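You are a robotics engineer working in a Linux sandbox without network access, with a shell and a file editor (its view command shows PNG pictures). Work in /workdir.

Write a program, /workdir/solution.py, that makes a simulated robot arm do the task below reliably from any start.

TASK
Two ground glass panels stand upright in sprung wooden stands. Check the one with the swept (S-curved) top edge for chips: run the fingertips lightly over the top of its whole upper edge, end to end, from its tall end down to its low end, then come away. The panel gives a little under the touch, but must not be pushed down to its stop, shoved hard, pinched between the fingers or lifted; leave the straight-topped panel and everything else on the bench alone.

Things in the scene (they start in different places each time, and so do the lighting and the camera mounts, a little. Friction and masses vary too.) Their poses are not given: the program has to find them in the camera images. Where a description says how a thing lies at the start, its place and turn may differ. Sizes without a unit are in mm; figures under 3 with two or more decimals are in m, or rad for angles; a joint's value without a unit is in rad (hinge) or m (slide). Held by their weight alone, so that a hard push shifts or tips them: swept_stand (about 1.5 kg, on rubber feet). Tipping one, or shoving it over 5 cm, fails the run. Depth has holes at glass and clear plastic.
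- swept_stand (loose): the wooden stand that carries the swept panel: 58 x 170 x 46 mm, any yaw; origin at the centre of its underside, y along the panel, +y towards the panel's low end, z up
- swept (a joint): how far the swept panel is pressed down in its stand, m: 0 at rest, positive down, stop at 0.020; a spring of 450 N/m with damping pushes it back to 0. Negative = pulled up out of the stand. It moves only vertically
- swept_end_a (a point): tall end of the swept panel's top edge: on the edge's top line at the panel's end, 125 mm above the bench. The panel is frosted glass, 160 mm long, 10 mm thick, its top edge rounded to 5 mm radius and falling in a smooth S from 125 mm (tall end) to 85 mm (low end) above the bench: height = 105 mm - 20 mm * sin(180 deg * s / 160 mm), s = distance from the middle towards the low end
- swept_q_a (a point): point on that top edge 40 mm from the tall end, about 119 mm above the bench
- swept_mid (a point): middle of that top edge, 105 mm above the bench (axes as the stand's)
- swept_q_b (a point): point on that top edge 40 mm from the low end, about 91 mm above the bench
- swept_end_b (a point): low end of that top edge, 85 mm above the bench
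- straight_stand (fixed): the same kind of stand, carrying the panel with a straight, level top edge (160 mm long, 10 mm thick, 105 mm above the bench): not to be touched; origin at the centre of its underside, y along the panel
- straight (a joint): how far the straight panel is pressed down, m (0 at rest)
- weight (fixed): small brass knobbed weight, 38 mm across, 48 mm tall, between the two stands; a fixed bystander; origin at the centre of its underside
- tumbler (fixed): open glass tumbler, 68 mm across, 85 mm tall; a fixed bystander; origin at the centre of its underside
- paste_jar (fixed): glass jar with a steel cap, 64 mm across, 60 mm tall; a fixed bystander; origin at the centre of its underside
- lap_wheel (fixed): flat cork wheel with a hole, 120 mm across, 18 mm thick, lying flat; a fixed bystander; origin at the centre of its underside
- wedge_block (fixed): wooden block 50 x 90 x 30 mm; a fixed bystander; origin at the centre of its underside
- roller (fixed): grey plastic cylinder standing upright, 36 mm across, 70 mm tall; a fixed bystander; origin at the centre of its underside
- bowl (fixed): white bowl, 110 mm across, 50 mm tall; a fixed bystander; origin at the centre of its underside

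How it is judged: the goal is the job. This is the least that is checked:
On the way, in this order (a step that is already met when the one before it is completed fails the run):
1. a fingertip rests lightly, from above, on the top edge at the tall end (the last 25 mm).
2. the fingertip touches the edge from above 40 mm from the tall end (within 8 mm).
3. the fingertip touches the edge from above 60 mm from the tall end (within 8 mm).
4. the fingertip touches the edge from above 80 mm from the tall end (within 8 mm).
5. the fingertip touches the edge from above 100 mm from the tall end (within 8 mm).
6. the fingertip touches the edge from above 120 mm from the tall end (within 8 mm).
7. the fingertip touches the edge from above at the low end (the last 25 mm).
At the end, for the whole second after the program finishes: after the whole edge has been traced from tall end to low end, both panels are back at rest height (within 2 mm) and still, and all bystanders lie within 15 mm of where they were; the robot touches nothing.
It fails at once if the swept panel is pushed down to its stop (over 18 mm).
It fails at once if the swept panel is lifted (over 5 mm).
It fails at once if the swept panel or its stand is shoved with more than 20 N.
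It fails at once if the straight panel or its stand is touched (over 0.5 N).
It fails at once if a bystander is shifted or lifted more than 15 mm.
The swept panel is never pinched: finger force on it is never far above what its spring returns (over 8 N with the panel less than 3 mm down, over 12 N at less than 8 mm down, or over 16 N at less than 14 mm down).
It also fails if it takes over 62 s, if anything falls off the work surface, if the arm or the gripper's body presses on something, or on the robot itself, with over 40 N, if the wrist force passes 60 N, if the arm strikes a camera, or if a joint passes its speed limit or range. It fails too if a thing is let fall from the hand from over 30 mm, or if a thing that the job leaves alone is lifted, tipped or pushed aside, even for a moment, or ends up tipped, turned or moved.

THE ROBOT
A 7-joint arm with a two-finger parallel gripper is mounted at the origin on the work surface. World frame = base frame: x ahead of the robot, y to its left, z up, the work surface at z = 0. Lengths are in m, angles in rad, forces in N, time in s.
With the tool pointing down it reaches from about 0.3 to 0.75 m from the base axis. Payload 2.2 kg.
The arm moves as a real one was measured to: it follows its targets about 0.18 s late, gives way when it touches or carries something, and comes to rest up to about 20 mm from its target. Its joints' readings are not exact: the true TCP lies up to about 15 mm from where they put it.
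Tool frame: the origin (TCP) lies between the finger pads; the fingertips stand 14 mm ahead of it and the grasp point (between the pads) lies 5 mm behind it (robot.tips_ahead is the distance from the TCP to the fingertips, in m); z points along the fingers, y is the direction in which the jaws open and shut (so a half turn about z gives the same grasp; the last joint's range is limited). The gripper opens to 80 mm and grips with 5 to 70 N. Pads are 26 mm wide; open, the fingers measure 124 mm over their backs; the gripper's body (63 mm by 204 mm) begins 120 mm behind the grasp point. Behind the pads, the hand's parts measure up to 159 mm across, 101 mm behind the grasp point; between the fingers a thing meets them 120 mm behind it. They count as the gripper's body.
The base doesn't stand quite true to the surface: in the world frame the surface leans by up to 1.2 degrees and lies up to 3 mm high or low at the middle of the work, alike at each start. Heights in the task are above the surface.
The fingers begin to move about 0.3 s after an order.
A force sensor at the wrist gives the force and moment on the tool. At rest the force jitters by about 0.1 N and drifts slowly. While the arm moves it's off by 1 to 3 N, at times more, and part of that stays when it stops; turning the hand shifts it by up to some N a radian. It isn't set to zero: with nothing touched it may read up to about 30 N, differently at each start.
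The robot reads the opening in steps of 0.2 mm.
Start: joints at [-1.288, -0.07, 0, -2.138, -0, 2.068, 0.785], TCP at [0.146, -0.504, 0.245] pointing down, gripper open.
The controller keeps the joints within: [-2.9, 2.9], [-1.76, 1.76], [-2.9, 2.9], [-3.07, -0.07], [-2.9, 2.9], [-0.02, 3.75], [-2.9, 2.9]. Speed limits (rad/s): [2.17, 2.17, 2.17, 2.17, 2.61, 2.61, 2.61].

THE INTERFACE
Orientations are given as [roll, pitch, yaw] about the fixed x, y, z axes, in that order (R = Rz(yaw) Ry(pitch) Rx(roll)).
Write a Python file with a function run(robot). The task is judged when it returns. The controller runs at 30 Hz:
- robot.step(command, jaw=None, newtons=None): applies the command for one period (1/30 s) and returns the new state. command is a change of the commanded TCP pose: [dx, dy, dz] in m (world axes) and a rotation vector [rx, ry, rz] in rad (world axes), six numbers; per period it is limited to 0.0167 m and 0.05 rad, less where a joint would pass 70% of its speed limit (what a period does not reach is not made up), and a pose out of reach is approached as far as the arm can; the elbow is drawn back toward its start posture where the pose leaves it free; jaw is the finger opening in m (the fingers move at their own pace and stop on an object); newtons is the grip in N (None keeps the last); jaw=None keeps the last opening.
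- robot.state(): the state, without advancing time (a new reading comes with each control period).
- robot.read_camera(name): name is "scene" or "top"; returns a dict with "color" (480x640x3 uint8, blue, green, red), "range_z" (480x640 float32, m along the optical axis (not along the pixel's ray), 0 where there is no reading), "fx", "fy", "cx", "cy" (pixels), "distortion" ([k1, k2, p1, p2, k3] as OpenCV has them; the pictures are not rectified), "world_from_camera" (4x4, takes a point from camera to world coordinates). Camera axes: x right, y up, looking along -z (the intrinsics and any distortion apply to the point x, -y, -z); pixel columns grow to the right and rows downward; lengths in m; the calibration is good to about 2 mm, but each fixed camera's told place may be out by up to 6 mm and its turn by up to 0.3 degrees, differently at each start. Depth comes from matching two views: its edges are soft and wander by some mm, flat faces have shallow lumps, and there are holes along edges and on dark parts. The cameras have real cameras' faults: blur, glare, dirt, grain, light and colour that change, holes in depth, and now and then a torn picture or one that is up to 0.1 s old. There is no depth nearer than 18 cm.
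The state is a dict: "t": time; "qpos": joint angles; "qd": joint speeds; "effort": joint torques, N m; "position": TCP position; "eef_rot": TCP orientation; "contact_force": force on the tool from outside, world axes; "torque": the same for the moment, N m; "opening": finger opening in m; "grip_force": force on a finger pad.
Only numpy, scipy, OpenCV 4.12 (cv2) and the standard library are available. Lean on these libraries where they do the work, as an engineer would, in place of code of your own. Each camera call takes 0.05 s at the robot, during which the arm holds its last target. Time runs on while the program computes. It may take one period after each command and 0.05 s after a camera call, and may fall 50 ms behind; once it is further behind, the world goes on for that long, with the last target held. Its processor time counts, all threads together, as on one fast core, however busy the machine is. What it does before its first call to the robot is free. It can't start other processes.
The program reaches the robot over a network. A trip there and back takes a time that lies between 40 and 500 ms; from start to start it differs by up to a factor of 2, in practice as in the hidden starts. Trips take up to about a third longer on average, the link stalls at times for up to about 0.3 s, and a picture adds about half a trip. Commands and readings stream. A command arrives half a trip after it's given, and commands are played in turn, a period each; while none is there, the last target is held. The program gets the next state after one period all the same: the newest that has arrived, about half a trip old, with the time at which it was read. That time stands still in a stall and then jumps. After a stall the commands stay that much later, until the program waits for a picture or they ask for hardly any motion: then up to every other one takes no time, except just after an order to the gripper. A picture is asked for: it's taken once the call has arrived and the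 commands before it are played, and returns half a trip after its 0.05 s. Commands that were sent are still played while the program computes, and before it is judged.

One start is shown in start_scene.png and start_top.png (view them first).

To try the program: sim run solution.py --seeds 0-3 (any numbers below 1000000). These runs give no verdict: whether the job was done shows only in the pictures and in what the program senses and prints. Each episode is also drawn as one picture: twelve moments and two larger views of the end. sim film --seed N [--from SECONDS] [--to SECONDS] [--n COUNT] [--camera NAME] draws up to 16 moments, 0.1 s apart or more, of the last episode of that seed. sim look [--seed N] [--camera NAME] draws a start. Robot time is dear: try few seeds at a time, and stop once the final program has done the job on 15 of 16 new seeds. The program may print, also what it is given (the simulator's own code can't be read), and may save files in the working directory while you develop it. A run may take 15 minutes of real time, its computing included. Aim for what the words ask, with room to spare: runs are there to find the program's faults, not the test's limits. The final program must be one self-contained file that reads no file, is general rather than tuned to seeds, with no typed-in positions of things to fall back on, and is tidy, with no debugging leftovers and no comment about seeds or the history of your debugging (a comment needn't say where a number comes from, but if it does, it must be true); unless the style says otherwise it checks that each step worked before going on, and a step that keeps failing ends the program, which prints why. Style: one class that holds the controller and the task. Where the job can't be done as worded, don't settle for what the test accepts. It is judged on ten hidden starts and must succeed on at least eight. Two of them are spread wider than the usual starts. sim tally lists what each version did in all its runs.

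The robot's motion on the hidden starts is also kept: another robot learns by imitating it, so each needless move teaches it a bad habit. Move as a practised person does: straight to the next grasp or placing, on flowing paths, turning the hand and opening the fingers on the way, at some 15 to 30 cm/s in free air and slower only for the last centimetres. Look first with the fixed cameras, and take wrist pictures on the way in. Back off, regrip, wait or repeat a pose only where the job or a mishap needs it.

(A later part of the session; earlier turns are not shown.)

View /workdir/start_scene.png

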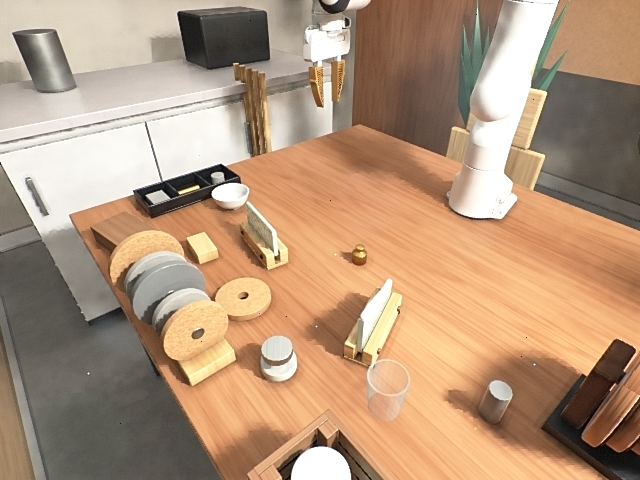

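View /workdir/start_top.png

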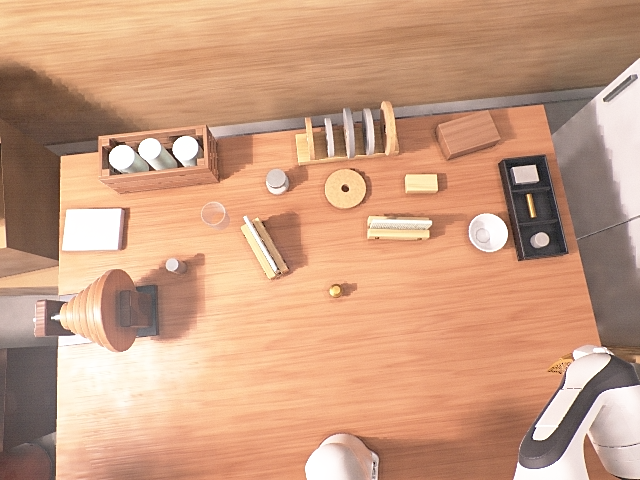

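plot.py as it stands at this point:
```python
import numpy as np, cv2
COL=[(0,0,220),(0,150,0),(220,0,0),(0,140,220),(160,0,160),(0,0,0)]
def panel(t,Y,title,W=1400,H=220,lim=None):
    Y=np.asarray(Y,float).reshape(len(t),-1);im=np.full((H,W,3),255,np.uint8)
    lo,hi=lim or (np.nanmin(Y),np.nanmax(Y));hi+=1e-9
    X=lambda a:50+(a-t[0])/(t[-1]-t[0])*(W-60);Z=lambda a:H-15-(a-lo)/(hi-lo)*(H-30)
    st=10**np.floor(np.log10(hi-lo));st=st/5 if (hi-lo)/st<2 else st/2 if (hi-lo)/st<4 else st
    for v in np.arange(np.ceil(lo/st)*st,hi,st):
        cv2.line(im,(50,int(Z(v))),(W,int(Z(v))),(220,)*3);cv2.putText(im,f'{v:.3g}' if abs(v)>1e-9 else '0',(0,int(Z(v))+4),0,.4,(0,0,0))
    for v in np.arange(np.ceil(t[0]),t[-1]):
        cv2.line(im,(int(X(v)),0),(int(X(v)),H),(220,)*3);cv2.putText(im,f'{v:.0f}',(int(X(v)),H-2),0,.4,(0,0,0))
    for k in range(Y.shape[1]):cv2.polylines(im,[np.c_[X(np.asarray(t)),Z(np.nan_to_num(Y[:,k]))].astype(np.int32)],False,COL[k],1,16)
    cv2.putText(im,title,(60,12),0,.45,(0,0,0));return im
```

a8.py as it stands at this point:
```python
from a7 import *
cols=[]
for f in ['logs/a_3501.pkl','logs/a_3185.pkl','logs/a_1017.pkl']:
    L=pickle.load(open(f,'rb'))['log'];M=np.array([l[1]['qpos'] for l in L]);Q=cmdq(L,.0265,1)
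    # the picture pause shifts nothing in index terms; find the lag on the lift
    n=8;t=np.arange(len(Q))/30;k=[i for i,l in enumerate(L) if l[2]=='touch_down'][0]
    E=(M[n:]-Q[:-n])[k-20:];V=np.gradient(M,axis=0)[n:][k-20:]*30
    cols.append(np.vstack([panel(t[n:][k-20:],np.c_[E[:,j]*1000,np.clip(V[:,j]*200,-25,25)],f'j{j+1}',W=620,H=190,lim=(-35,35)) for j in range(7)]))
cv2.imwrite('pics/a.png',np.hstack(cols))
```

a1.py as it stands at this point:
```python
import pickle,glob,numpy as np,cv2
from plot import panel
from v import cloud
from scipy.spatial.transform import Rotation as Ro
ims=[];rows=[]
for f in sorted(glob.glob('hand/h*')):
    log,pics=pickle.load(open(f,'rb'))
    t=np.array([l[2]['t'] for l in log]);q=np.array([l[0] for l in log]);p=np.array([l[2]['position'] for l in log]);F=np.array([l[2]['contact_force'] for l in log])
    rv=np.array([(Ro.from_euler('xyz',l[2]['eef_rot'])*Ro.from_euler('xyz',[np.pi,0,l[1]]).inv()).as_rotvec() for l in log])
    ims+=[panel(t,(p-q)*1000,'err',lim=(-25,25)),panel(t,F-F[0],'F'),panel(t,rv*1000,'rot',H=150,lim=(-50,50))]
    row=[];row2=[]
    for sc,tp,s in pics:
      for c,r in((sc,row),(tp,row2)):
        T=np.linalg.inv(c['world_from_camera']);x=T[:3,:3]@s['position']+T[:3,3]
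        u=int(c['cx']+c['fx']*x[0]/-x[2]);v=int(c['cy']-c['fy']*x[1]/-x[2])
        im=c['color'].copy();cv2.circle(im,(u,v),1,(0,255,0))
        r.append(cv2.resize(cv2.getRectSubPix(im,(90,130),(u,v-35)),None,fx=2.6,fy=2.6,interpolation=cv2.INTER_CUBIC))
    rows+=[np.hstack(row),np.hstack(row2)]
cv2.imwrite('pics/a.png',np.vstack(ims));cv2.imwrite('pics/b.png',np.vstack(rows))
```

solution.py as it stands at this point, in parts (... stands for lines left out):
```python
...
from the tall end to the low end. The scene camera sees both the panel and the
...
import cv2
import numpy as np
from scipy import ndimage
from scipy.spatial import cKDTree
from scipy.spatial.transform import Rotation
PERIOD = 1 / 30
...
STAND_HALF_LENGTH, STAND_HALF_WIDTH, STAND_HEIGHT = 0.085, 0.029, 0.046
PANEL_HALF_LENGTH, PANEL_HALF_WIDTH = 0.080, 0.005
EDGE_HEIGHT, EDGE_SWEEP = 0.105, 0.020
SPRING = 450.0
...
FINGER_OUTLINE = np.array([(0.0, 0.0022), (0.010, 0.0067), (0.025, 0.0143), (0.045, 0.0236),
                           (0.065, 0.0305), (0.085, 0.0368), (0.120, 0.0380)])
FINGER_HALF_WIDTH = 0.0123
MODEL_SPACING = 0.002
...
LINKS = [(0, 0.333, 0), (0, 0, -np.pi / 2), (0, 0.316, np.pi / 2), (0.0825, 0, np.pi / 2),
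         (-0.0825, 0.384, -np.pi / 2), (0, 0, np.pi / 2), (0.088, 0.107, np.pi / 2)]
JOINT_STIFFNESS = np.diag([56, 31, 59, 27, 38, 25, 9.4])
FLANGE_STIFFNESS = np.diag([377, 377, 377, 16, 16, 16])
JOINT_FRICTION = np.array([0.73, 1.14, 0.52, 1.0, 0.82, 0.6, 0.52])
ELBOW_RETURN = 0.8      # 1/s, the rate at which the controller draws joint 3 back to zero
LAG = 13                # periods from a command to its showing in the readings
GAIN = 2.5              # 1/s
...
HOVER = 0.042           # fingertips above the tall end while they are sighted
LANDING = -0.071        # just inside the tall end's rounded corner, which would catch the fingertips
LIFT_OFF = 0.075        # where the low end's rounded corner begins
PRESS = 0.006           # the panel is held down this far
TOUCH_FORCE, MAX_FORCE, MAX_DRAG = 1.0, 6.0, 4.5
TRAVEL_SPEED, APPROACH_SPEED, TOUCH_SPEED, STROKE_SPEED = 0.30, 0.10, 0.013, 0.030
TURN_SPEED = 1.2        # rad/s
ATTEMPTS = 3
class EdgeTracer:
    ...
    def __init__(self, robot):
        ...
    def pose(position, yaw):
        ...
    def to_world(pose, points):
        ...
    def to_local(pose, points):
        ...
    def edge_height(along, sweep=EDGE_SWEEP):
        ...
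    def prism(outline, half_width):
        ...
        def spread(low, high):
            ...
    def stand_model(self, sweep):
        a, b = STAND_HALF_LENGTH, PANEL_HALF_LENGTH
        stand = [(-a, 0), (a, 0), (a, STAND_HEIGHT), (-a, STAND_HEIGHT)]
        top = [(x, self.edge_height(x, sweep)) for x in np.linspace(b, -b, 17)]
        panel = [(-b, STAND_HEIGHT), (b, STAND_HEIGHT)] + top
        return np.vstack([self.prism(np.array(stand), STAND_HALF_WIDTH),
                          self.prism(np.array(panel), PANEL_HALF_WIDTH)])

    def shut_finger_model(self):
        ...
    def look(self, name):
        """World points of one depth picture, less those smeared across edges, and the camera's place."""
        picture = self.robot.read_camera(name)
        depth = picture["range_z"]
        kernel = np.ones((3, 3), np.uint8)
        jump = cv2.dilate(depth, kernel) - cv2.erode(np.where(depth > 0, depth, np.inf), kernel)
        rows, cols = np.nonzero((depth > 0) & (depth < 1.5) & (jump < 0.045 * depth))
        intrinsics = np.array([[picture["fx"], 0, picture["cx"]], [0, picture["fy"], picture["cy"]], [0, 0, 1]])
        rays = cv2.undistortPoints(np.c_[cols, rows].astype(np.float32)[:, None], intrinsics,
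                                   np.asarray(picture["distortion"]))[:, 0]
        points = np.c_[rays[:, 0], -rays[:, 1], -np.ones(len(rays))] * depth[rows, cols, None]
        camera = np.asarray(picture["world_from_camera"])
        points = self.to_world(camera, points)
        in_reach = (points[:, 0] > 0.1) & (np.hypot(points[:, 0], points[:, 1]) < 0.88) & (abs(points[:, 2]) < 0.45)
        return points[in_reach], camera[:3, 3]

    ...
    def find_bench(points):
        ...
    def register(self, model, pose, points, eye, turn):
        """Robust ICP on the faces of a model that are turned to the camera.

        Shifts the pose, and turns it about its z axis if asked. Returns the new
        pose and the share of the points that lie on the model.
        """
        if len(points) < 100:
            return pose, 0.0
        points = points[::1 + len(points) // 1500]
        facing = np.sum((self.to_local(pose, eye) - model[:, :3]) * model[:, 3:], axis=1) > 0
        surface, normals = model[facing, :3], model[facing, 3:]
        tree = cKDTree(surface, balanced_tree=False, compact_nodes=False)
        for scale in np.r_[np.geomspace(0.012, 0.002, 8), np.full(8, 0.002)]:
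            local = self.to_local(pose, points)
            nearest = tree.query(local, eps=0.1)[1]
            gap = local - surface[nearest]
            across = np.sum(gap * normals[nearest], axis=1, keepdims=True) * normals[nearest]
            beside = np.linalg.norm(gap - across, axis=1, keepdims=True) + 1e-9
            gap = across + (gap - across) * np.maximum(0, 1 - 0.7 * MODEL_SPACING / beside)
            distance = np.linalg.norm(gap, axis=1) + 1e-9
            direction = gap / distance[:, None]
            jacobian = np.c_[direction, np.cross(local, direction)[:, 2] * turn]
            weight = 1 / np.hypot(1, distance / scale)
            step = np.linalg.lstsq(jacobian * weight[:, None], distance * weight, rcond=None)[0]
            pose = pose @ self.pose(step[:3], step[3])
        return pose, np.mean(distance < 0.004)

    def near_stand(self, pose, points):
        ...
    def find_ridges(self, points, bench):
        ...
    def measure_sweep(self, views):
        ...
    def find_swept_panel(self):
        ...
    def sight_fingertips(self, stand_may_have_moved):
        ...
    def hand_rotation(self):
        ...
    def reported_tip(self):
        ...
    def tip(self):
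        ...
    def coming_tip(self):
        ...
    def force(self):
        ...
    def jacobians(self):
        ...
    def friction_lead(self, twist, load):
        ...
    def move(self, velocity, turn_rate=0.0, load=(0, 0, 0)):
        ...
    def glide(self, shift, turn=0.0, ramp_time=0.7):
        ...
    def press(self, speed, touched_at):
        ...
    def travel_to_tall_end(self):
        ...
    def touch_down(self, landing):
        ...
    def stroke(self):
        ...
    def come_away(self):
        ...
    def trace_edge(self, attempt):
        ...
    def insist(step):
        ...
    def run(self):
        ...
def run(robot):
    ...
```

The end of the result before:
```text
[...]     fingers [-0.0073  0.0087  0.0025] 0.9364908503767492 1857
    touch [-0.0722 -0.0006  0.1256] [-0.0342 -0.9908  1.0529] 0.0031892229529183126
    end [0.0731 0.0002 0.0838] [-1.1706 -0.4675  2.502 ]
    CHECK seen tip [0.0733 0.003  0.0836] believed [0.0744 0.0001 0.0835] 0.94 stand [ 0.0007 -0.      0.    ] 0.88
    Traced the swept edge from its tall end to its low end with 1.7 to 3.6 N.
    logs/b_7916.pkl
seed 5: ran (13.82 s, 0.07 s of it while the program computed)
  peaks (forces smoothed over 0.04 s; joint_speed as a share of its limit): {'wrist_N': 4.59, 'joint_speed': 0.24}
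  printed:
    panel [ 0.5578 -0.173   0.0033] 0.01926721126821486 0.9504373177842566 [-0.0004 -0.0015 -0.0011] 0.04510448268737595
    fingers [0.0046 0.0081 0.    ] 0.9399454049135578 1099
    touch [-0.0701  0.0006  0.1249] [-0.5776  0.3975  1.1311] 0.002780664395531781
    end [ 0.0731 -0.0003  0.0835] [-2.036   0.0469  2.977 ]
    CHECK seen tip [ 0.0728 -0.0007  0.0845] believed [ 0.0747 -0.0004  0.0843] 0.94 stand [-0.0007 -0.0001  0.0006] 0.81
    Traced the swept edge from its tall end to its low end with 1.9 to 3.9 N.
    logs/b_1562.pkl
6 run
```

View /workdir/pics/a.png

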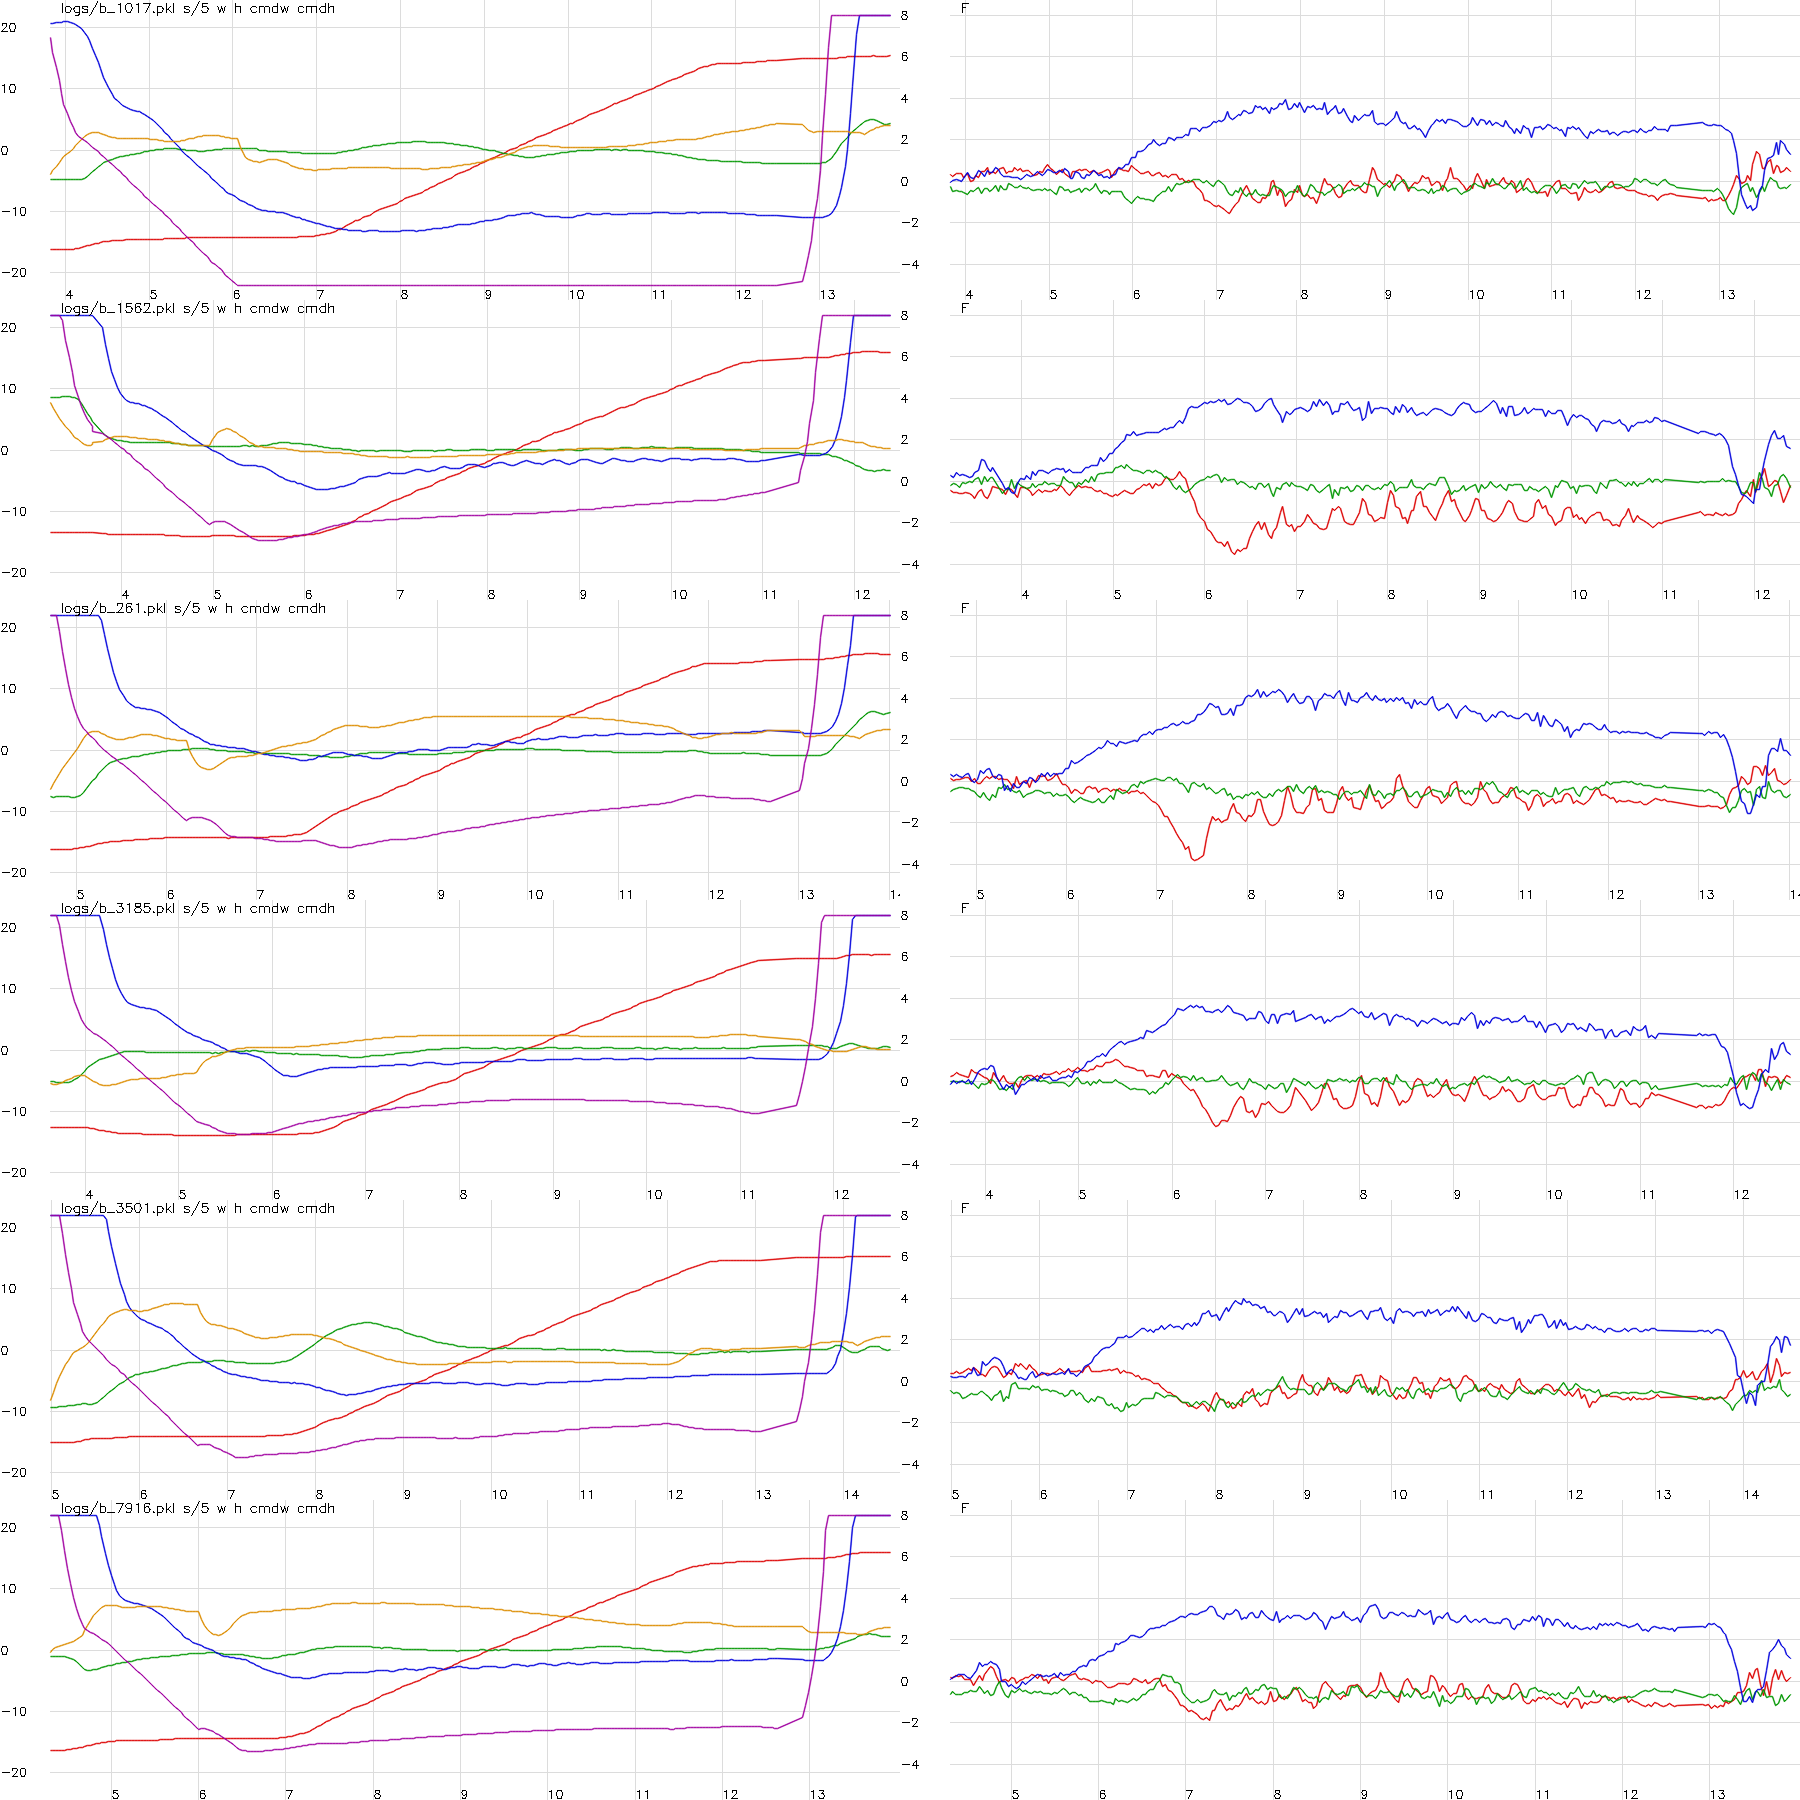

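```bash
cd /workdir; cat > a11.py <<'E'
import pickle,sys,numpy as np,cv2
from plot import panel
from scipy.spatial.transform import Rotation as Ro
from scipy.ndimage import uniform_filter1d as uf
ims=[]
for f in sys.argv[1:]:
    d=pickle.load(open(f,'rb'));M=d['panel'];S=[l for l in d['log'] if l[2]=='stroke']
    tip=np.array([l[1]['position']+.014*Ro.from_euler('xyz',l[1]['eef_rot']).as_matrix()[:,2] for l in S]);tip=(tip+d['err']-M[:3,3])@M[:3,:3]
    F=(np.array([l[1]['contact_force'] for l in S])-d['zero'])@M[:3,:3]
    s=tip[:,0]*1e3;r=F[:,0]-uf(F[:,0],9);k=abs(s)<45
    z=(r[k]*np.exp(2j*np.pi*s[k]/9.375)).mean();print(f,'peak at %.1f amp %.2f'%(np.angle(z)/2/np.pi*9.375,abs(z)),'fxmin %.1f at %.1f'%(F[:,0].min(),s[F[:,0].argmin()]))
    ims.append(panel(s/10,np.c_[F[:,0],F[:,2]],f,H=170))
cv2.imwrite('pics/a.png',np.vstack(ims))
E
python3 a11.py logs/a_1* logs/a_3*; python3 a11.py logs/b_*
cat > a12.py <<'E'
import pickle,sys,numpy as np,cv2,solution as S
from off_r import R
rows=[]
for f in sys.argv[1:]:
    d=pickle.load(open(f,'rb'));r=R();r.st=d['log'][0][1];e=S.EdgeTracer(r);row=[]
    for n,c,k in d['pics'][1:]:
        r.pic={'scene':c};P,eye=e.look('scene');p=e.to_local(d['panel'],P);p=p[(abs(p[:,1])<.016)&(abs(p[:,0])<.12)&(p[:,2]<.2)]
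        im=np.zeros((320,600,3),np.uint8);U=lambda x,z:np.c_[300+x*2400,(.165-z)*2400].astype(np.int32)
        x=np.linspace(-.08,.08,30);cv2.polylines(im,[U(np.r_[-.08,x,.08],np.r_[.04,e.edge_height(x),.04])],False,(0,0,255))
        if k:
            r.st=e.state=d['log'][k][1];t=e.to_local(d['panel'],e.reported_tip()+d['err']);o=S.FINGER_OUTLINE
            for sg in(1,-1):cv2.polylines(im,[U(t[0]+sg*o[:,1],t[2]+o[:,0])],False,(0,255,0))
        u=U(p[:,0],p[:,2]);u=u[(u[:,1]>=0)&(u[:,1]<320)];im[u[:,1],u[:,0]]=255;cv2.putText(im,f,(400,20),0,.5,(0,255,255));row.append(im)
    rows.append(np.hstack(row[:3]))
cv2.imwrite('pics/b.png',np.vstack(rows))
E
sed -n '/^class R/,/read_camera/p' off.py > off_r.py; python3 a12.py logs/b_261.pkl logs/b_3501.pkl logs/b_7916.pkl logs/b_1562.pkl
```

View /workdir/pics/a.png

View /workdir/pics/b.png

```text
logs/a_1017.pkl peak at -2.7 amp 0.18 fxmin -1.8 at -34.1
logs/a_3185.pkl peak at -2.3 amp 0.22 fxmin -2.8 at -68.2
logs/a_3501.pkl peak at -3.5 amp 0.18 fxmin -2.5 at -54.1
logs/b_1017.pkl peak at -4.2 amp 0.14 fxmin -1.6 at -67.6
logs/b_1562.pkl peak at 1.8 amp 0.23 fxmin -3.5 at -63.9
logs/b_261.pkl peak at 3.8 amp 0.25 fxmin -3.8 at -69.2
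logs/b_3185.pkl peak at -2.6 amp 0.23 fxmin -2.2 at -67.4
logs/b_3501.pkl peak at -3.2 amp 0.15 fxmin -1.4 at -64.8
logs/b_7916.pkl peak at -3.3 amp 0.16 fxmin -1.9 at -66.1
```

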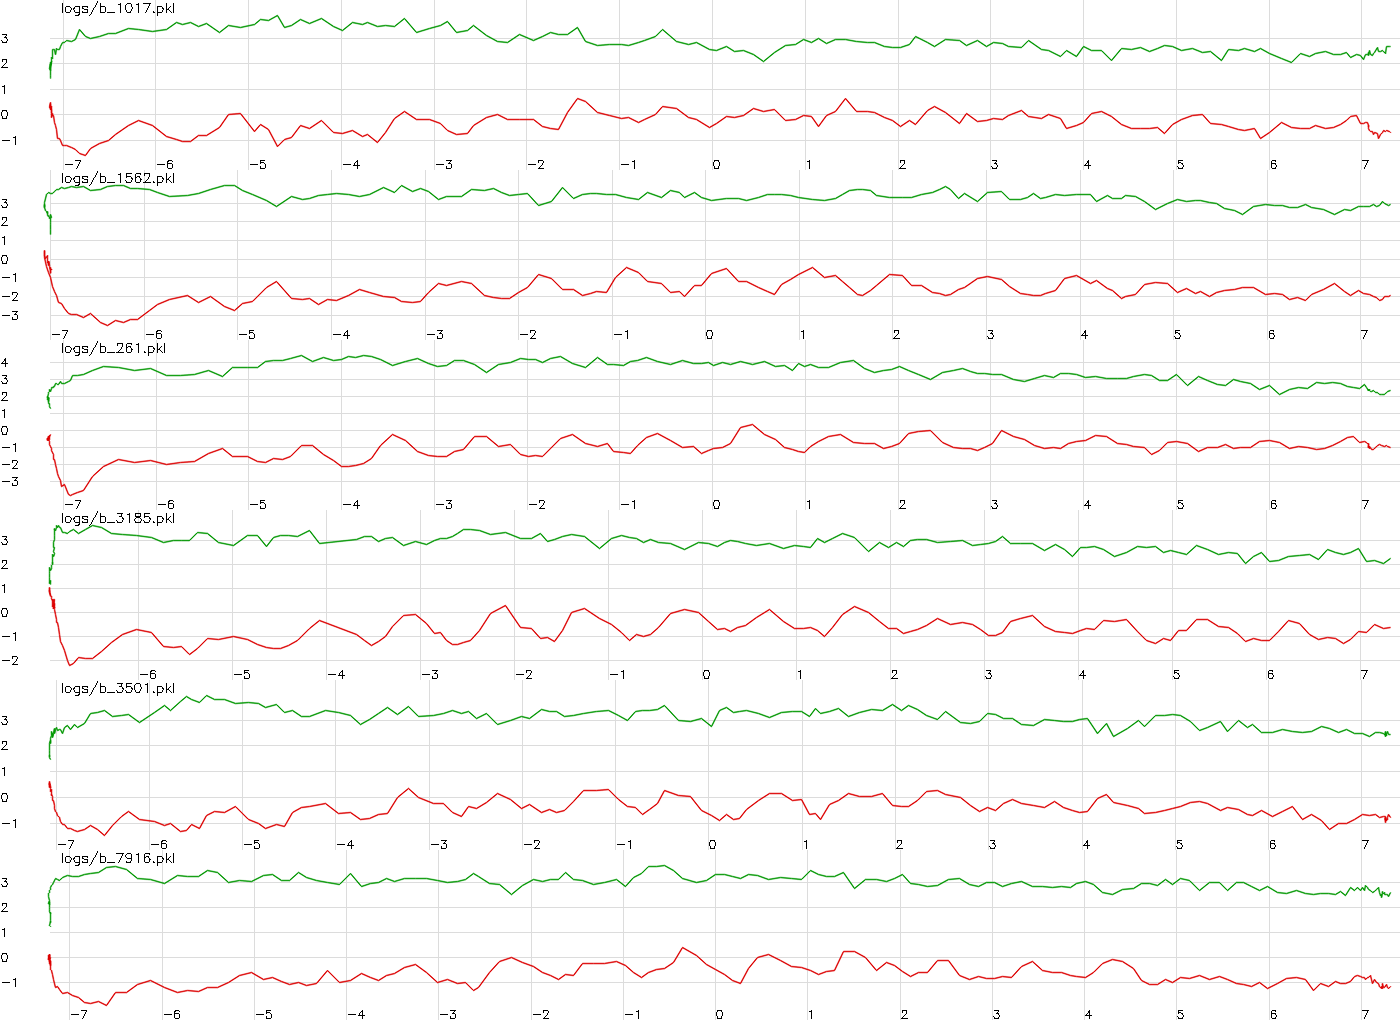

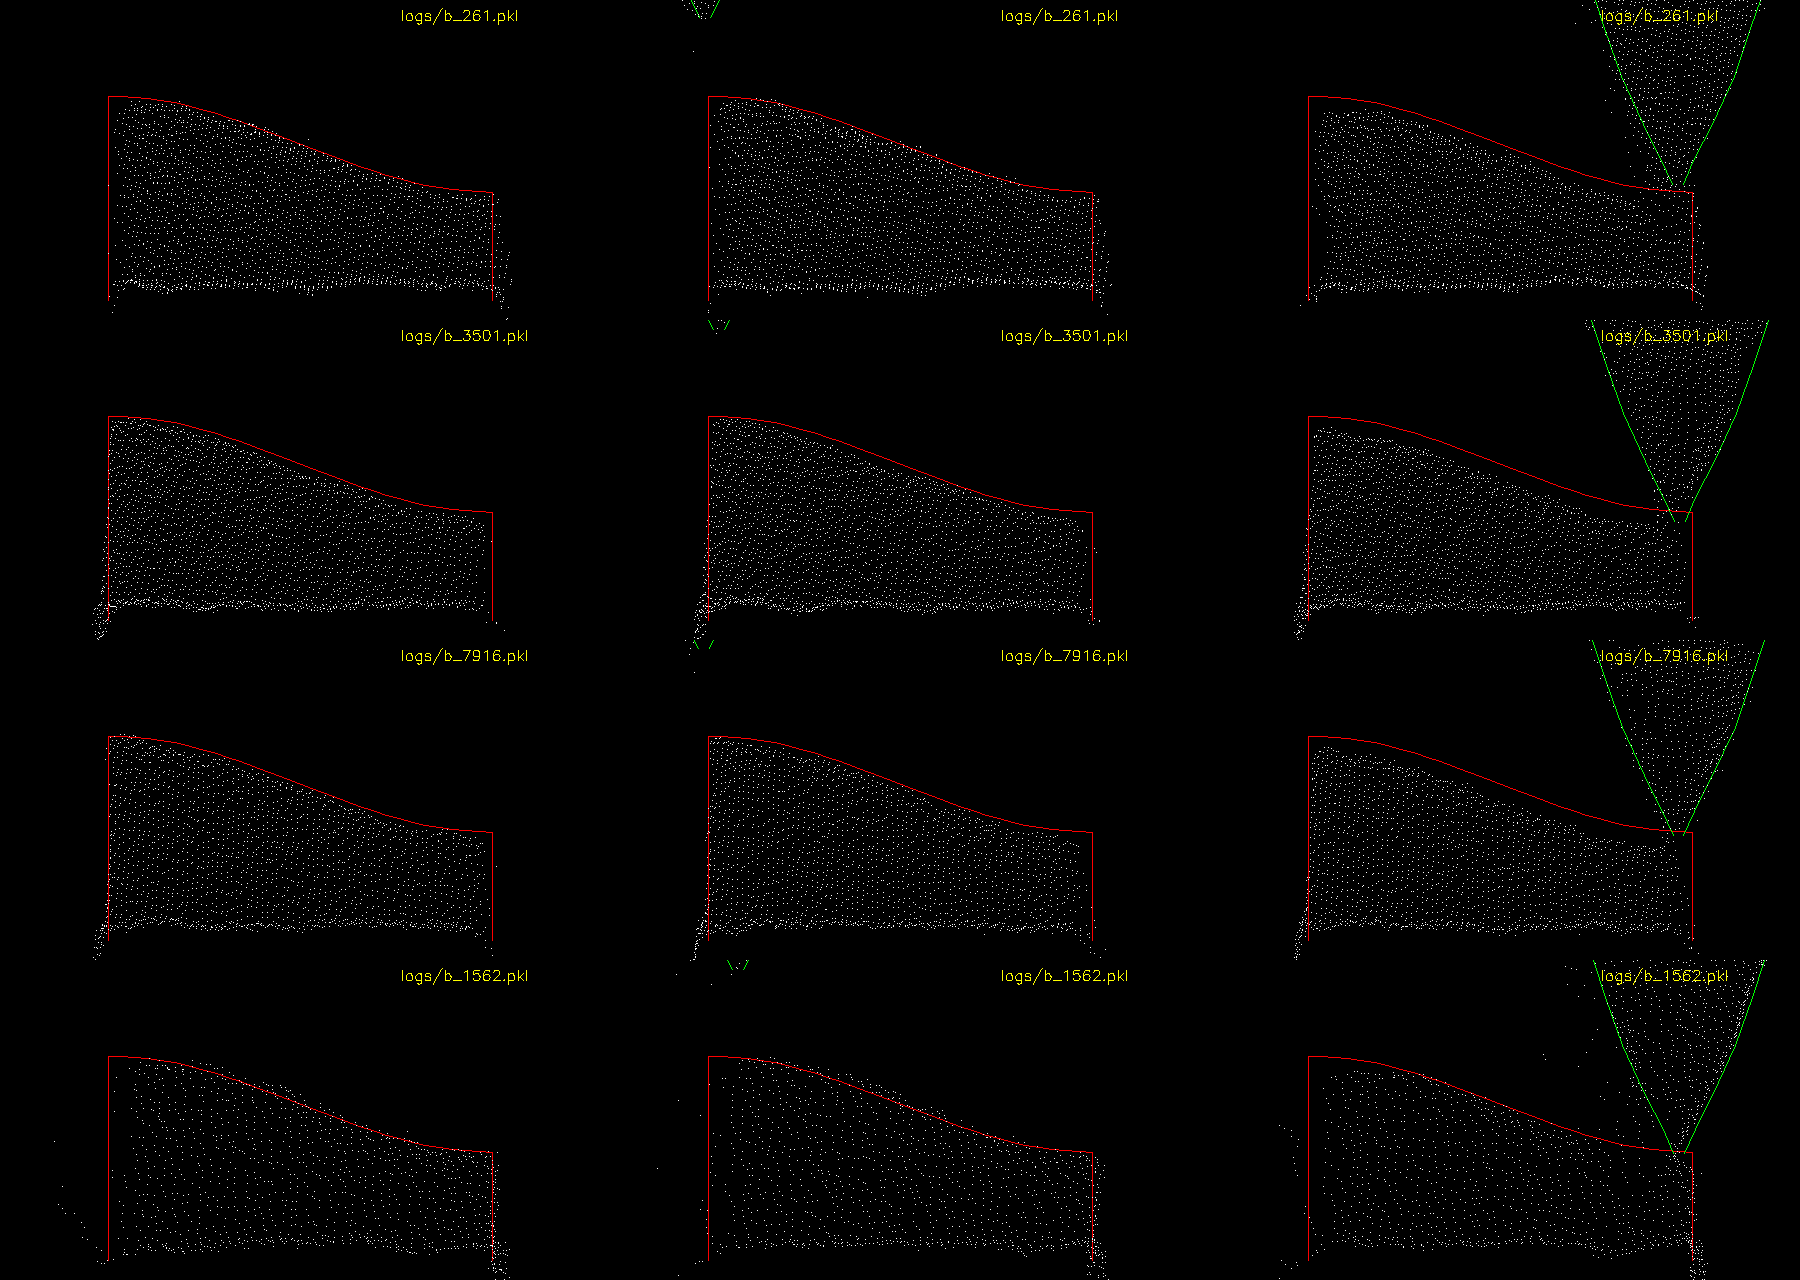

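```bash
cd /workdir; cat > a13.py <<'E'
import pickle,sys,numpy as np,cv2,solution as S
from off_r import R
rows=[]
for f in sys.argv[1:]:
    d=pickle.load(open(f,'rb'));r=R();r.st=d['log'][0][1];e=S.EdgeTracer(r);A=[]
    for n,c,k in d['pics'][1:3]:
        r.pic={'scene':c};P,eye=e.look('scene');p=e.to_local(d['panel'],P);A.append(p[(abs(p[:,1])<.05)&(abs(p[:,0])<.11)&(p[:,2]<.13)])
    p=np.vstack(A);print(f,e.to_local(d['panel'],eye).round(2));row=[]
    for lo,hi in((.008,.025),(.025,.041),(.055,.08)):
        q=p[(p[:,2]>lo)&(p[:,2]<hi)];im=np.zeros((250,630,3),np.uint8);U=lambda x,z:np.c_[315+x*3000,125-z*3000].astype(np.int32)
        for a,b in((.085,.029),(.08,.005)):cv2.polylines(im,[U(np.array([a,a,-a,-a]),np.array([b,-b,-b,b]))],True,(0,0,255))
        u=U(q[:,0],q[:,1]).clip(0,[629,249]);im[u[:,1],u[:,0]]=255;row.append(im)
    rows.append(np.hstack(row))
cv2.imwrite('pics/b.png',np.vstack(rows))
E
python3 a13.py logs/b_*
```

View /workdir/pics/b.png

```text
logs/b_1017.pkl [-0.73  0.15  0.59]
logs/b_1562.pkl [0.57 0.52 0.61]
logs/b_261.pkl [0.1  0.55 0.62]
logs/b_3185.pkl [ 0.45 -0.72  0.62]
logs/b_3501.pkl [-0.18  0.5   0.62]
logs/b_7916.pkl [-0.18  0.55  0.61]
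```

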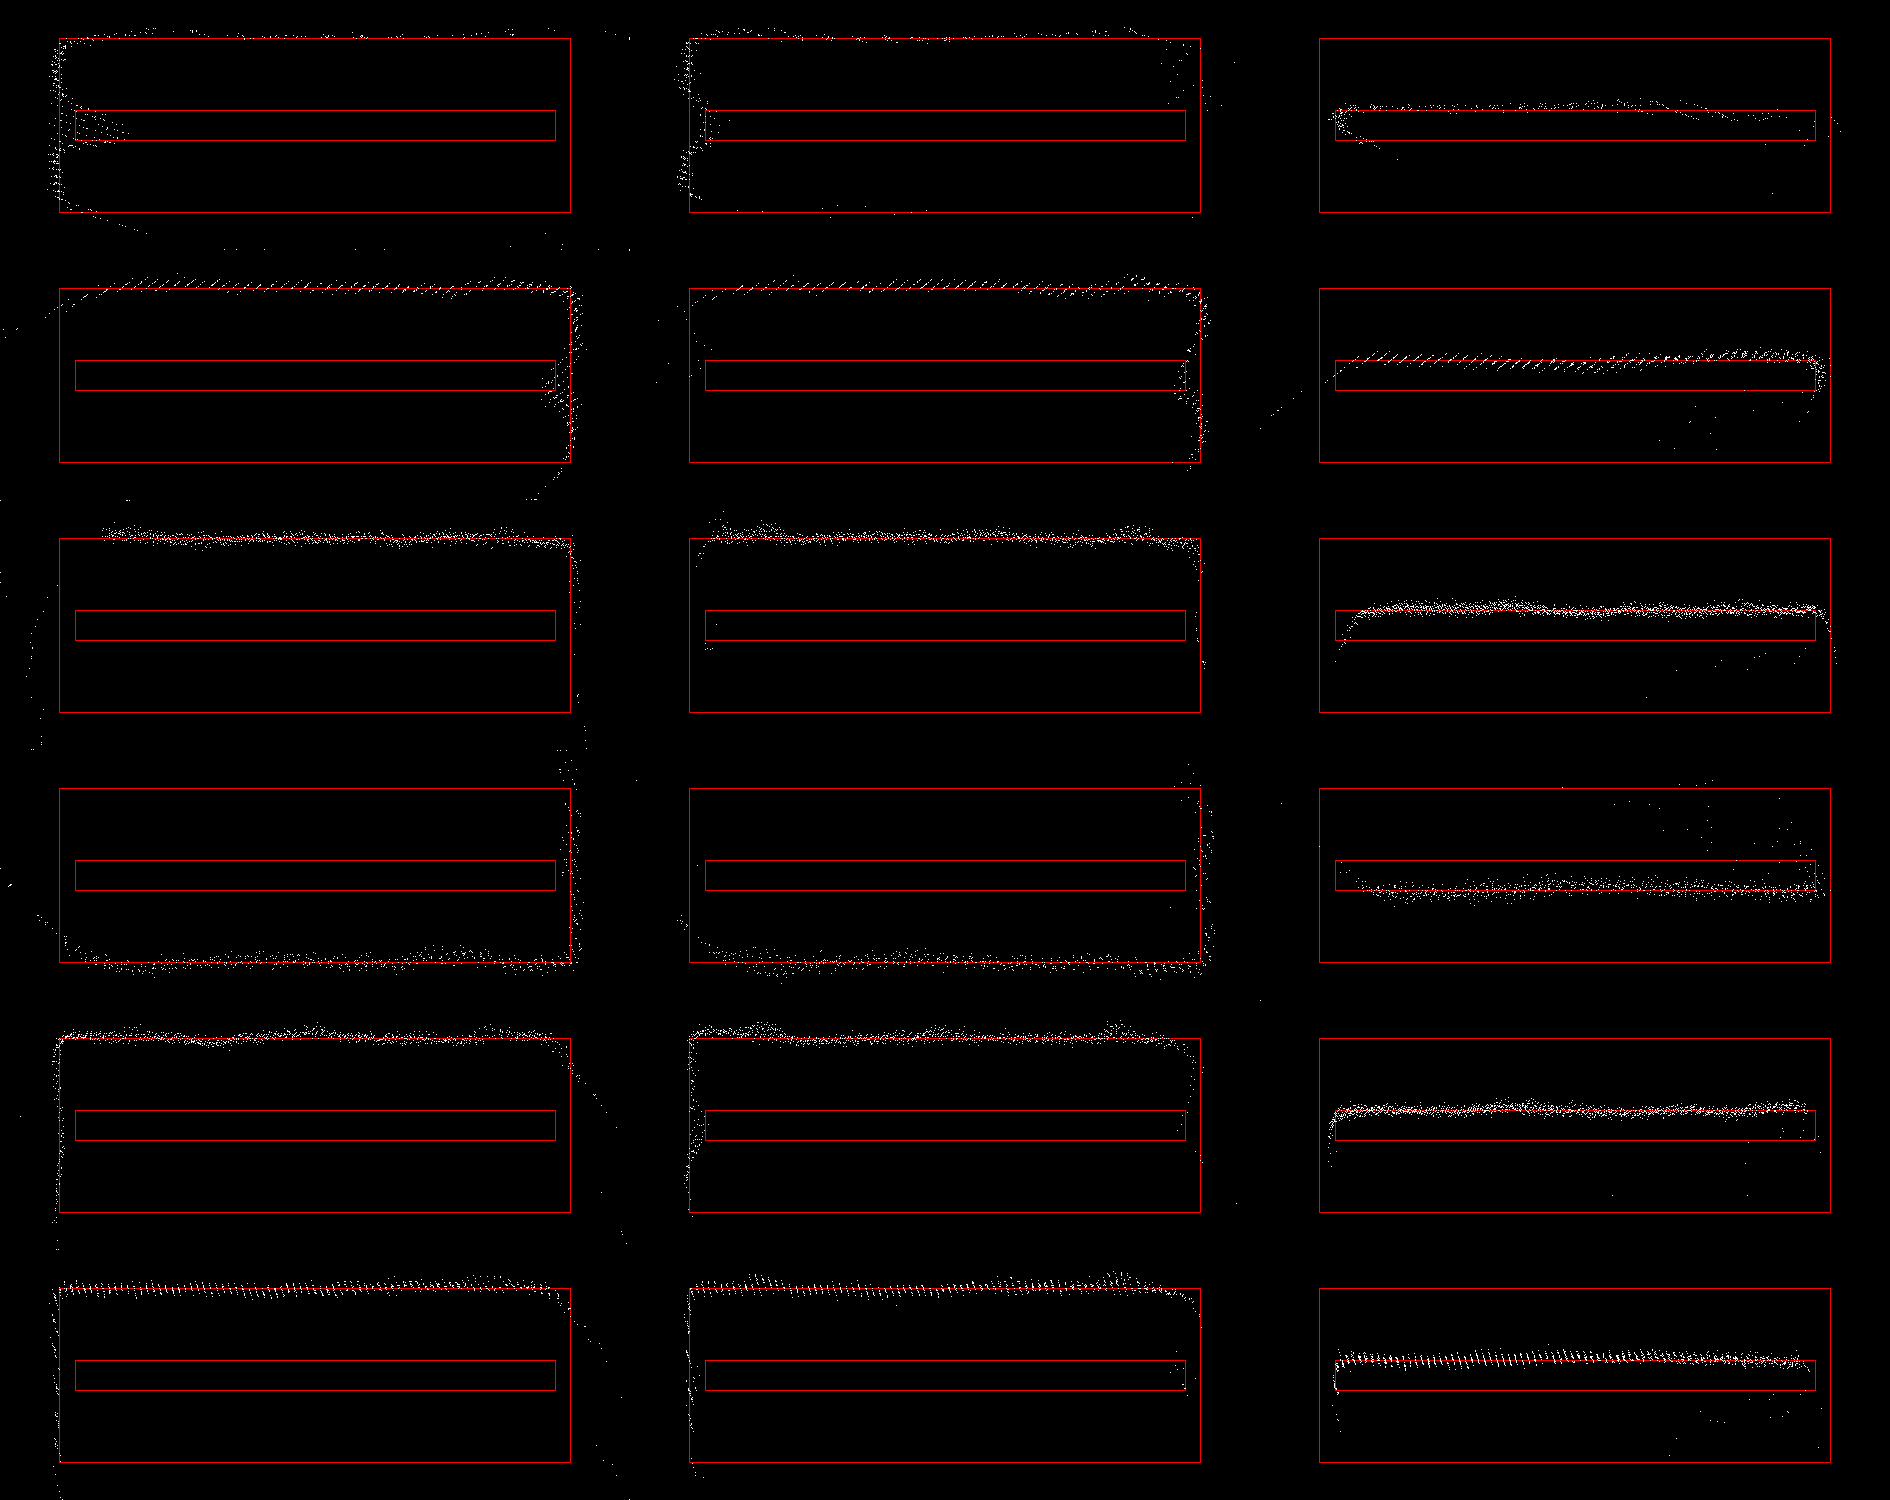

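```bash
cd /workdir; cat > a14.py <<'E'
import pickle,sys,glob,io,contextlib,numpy as np,cv2,types
from off_r import R
from scipy.spatial.transform import Rotation as Ro
from scipy.ndimage import uniform_filter1d as uf
from multiprocessing import Pool
np.set_printoptions(precision=1,suppress=True,linewidth=200)
src=open('solution.py').read()
def one(a):
    f,reps=a;s=src
    for x,y in reps:assert x in s,x;s=s.replace(x,y)
    S=types.ModuleType('S');exec(s,S.__dict__)
    d=pickle.load(open(f,'rb'));r=R();r.st=d['log'][0][1];e=S.EdgeTracer(r);r.pic={n:c for n,c,k in d['pics'][:2]}
    with contextlib.redirect_stdout(io.StringIO()):
        e.panel=e.find_swept_panel();n,c,k=d['pics'][2];r.pic={n:c};r.st=d['log'][k][1];e.sight_fingertips(False)
    M=e.panel;L=[l for l in d['log'] if l[2]=='stroke']
    tip=np.array([l[1]['position']+.014*Ro.from_euler('xyz',l[1]['eef_rot']).as_matrix()[:,2] for l in L]);tip=(tip+e.tip_error-M[:3,3])@M[:3,:3]
    F=(np.array([l[1]['contact_force'] for l in L])-d['zero'])@M[:3,:3];s=tip[:,0]*1e3;q=F[:,0]-uf(F[:,0],9);k=abs(s)<45
    ph=np.angle((q[k]*np.exp(2j*np.pi*s[k]/9.375)).mean())/2/np.pi*9.375
    h=(tip[:,2]+F[:,2]/450-e.edge_height(tip[:,0]))*1e3
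    return ph,h[k].mean(),(h[abs(s)<25].mean()-h[abs(s)>50].mean())/.27,(M[:3,3]-d['panel'][:3,3])@M[:3,0]*1e3,(e.tip_error-d['err'])@M[:3,0]*1e3
SLOT=("""        return np.vstack([self.prism(np.array(stand), STAND_HALF_WIDTH),
""","""        rail=self.prism(np.array(stand),.011);return np.vstack([rail+(0,.018,0,0,0,0),rail-(0,.018,0,0,0,0),self.prism(np.array(stand)*(1,.25),.007),
""")
DEEP=("panel = [(-b, STAND_HEIGHT), (b, STAND_HEIGHT)]","panel = [(-b, .025), (b, .025)]")
J=lambda v:("jump < 0.045","jump < %g"%v)
IT=("np.full(8, 0.002)","np.full(30, 0.002)")
if __name__=='__main__':
  fs=sorted(glob.glob('logs/[b-z]_*'));print(fs)
  for name,reps in dict(base=[],it=[IT],slot=[SLOT,DEEP],slotit=[SLOT,DEEP,IT],j=[J(.025)],slotj=[SLOT,DEEP,J(.025),IT],slotj2=[SLOT,DEEP,J(.015),IT]).items():
    with Pool(4) as p:A=np.array(p.map(one,[(f,reps) for f in fs]))
    print(name,'phase',A[:,0],'h',A[:,1],'shape',A[:,2],'dpanel',A[:,3],'dtip',A[:,4])
E
export OMP_NUM_THREADS=1 OPENBLAS_NUM_THREADS=1; python3 a14.py
```

```text
['logs/b_1017.pkl', 'logs/b_1562.pkl', 'logs/b_261.pkl', 'logs/b_3185.pkl', 'logs/b_3501.pkl', 'logs/b_7916.pkl']
base phase [-4.2  1.8  3.8 -2.6 -3.2 -3.3] h [-4.9  5.3  9.2  4.8  1.6  4.1] shape [1.2 7.2 9.8 3.  1.8 2.2] dpanel [0. 0. 0. 0. 0. 0.] dtip [0. 0. 0. 0. 0. 0.]
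it phase [-4.2  1.8  3.8 -2.6 -3.2 -3.3] h [-4.9  5.3  9.2  4.8  1.6  4.1] shape [1.2 7.2 9.8 3.  1.8 2.2] dpanel [-0.  0. -0.  0.  0.  0.] dtip [ 0.  0.  0. -0.  0.  0.]
slot phase [-3.8  1.5  3.3 -3.4 -2.8 -3. ] h [-4.9  5.1  8.9  4.5  1.6  4.3] shape [1.5 6.9 9.4 2.1 2.2 2.4] dpanel [-0.3  0.3  0.5  0.9 -0.4 -0.3] dtip [0. 0. 0. 0. 0. 0.]
slotit phase [-3.8  1.5  3.3 -3.4 -2.7 -3. ] h [-4.9  5.2  8.9  4.5  1.7  4.3] shape [1.5 7.  9.4 2.1 2.3 2.4] dpanel [-0.3  0.3  0.5  0.9 -0.5 -0.3] dtip [ 0.  0.  0. -0.  0.  0.]
j phase [-3.2  1.8 -4.1 -3.  -3.  -3.3] h [-7.4  5.3  9.7  5.2  1.6  3.9] shape [ 2.1  7.2 11.3  2.6  2.   2.2] dpanel [-0.3  0.  -1.1  0.4  0.4  0.6] dtip [ 0.6  0.1  0.4 -0.   0.6  0.6]
slotj phase [-3.   1.4  4.  -3.7 -2.  -1.7] h [-7.4  5.2  9.2  5.   1.9  4.5] shape [ 2.3  6.9 10.   1.8  2.9  3.7] dpanel [-0.6  0.5  0.2  1.1 -0.6 -1. ] dtip [ 0.6  0.1  0.4 -0.   0.6  0.6]
slotj2 phase [-2.5  1.3  3.5 -3.5 -2.8 -2.4] h [-8.1  5.2  9.   5.6  1.5  4.2] shape [2.7 6.8 9.6 2.  2.2 2.9] dpanel [-0.9  0.4  0.8  0.7  0.3  0.6] dtip [ 0.7 -0.1  0.5 -0.3  0.6  1.4]
```

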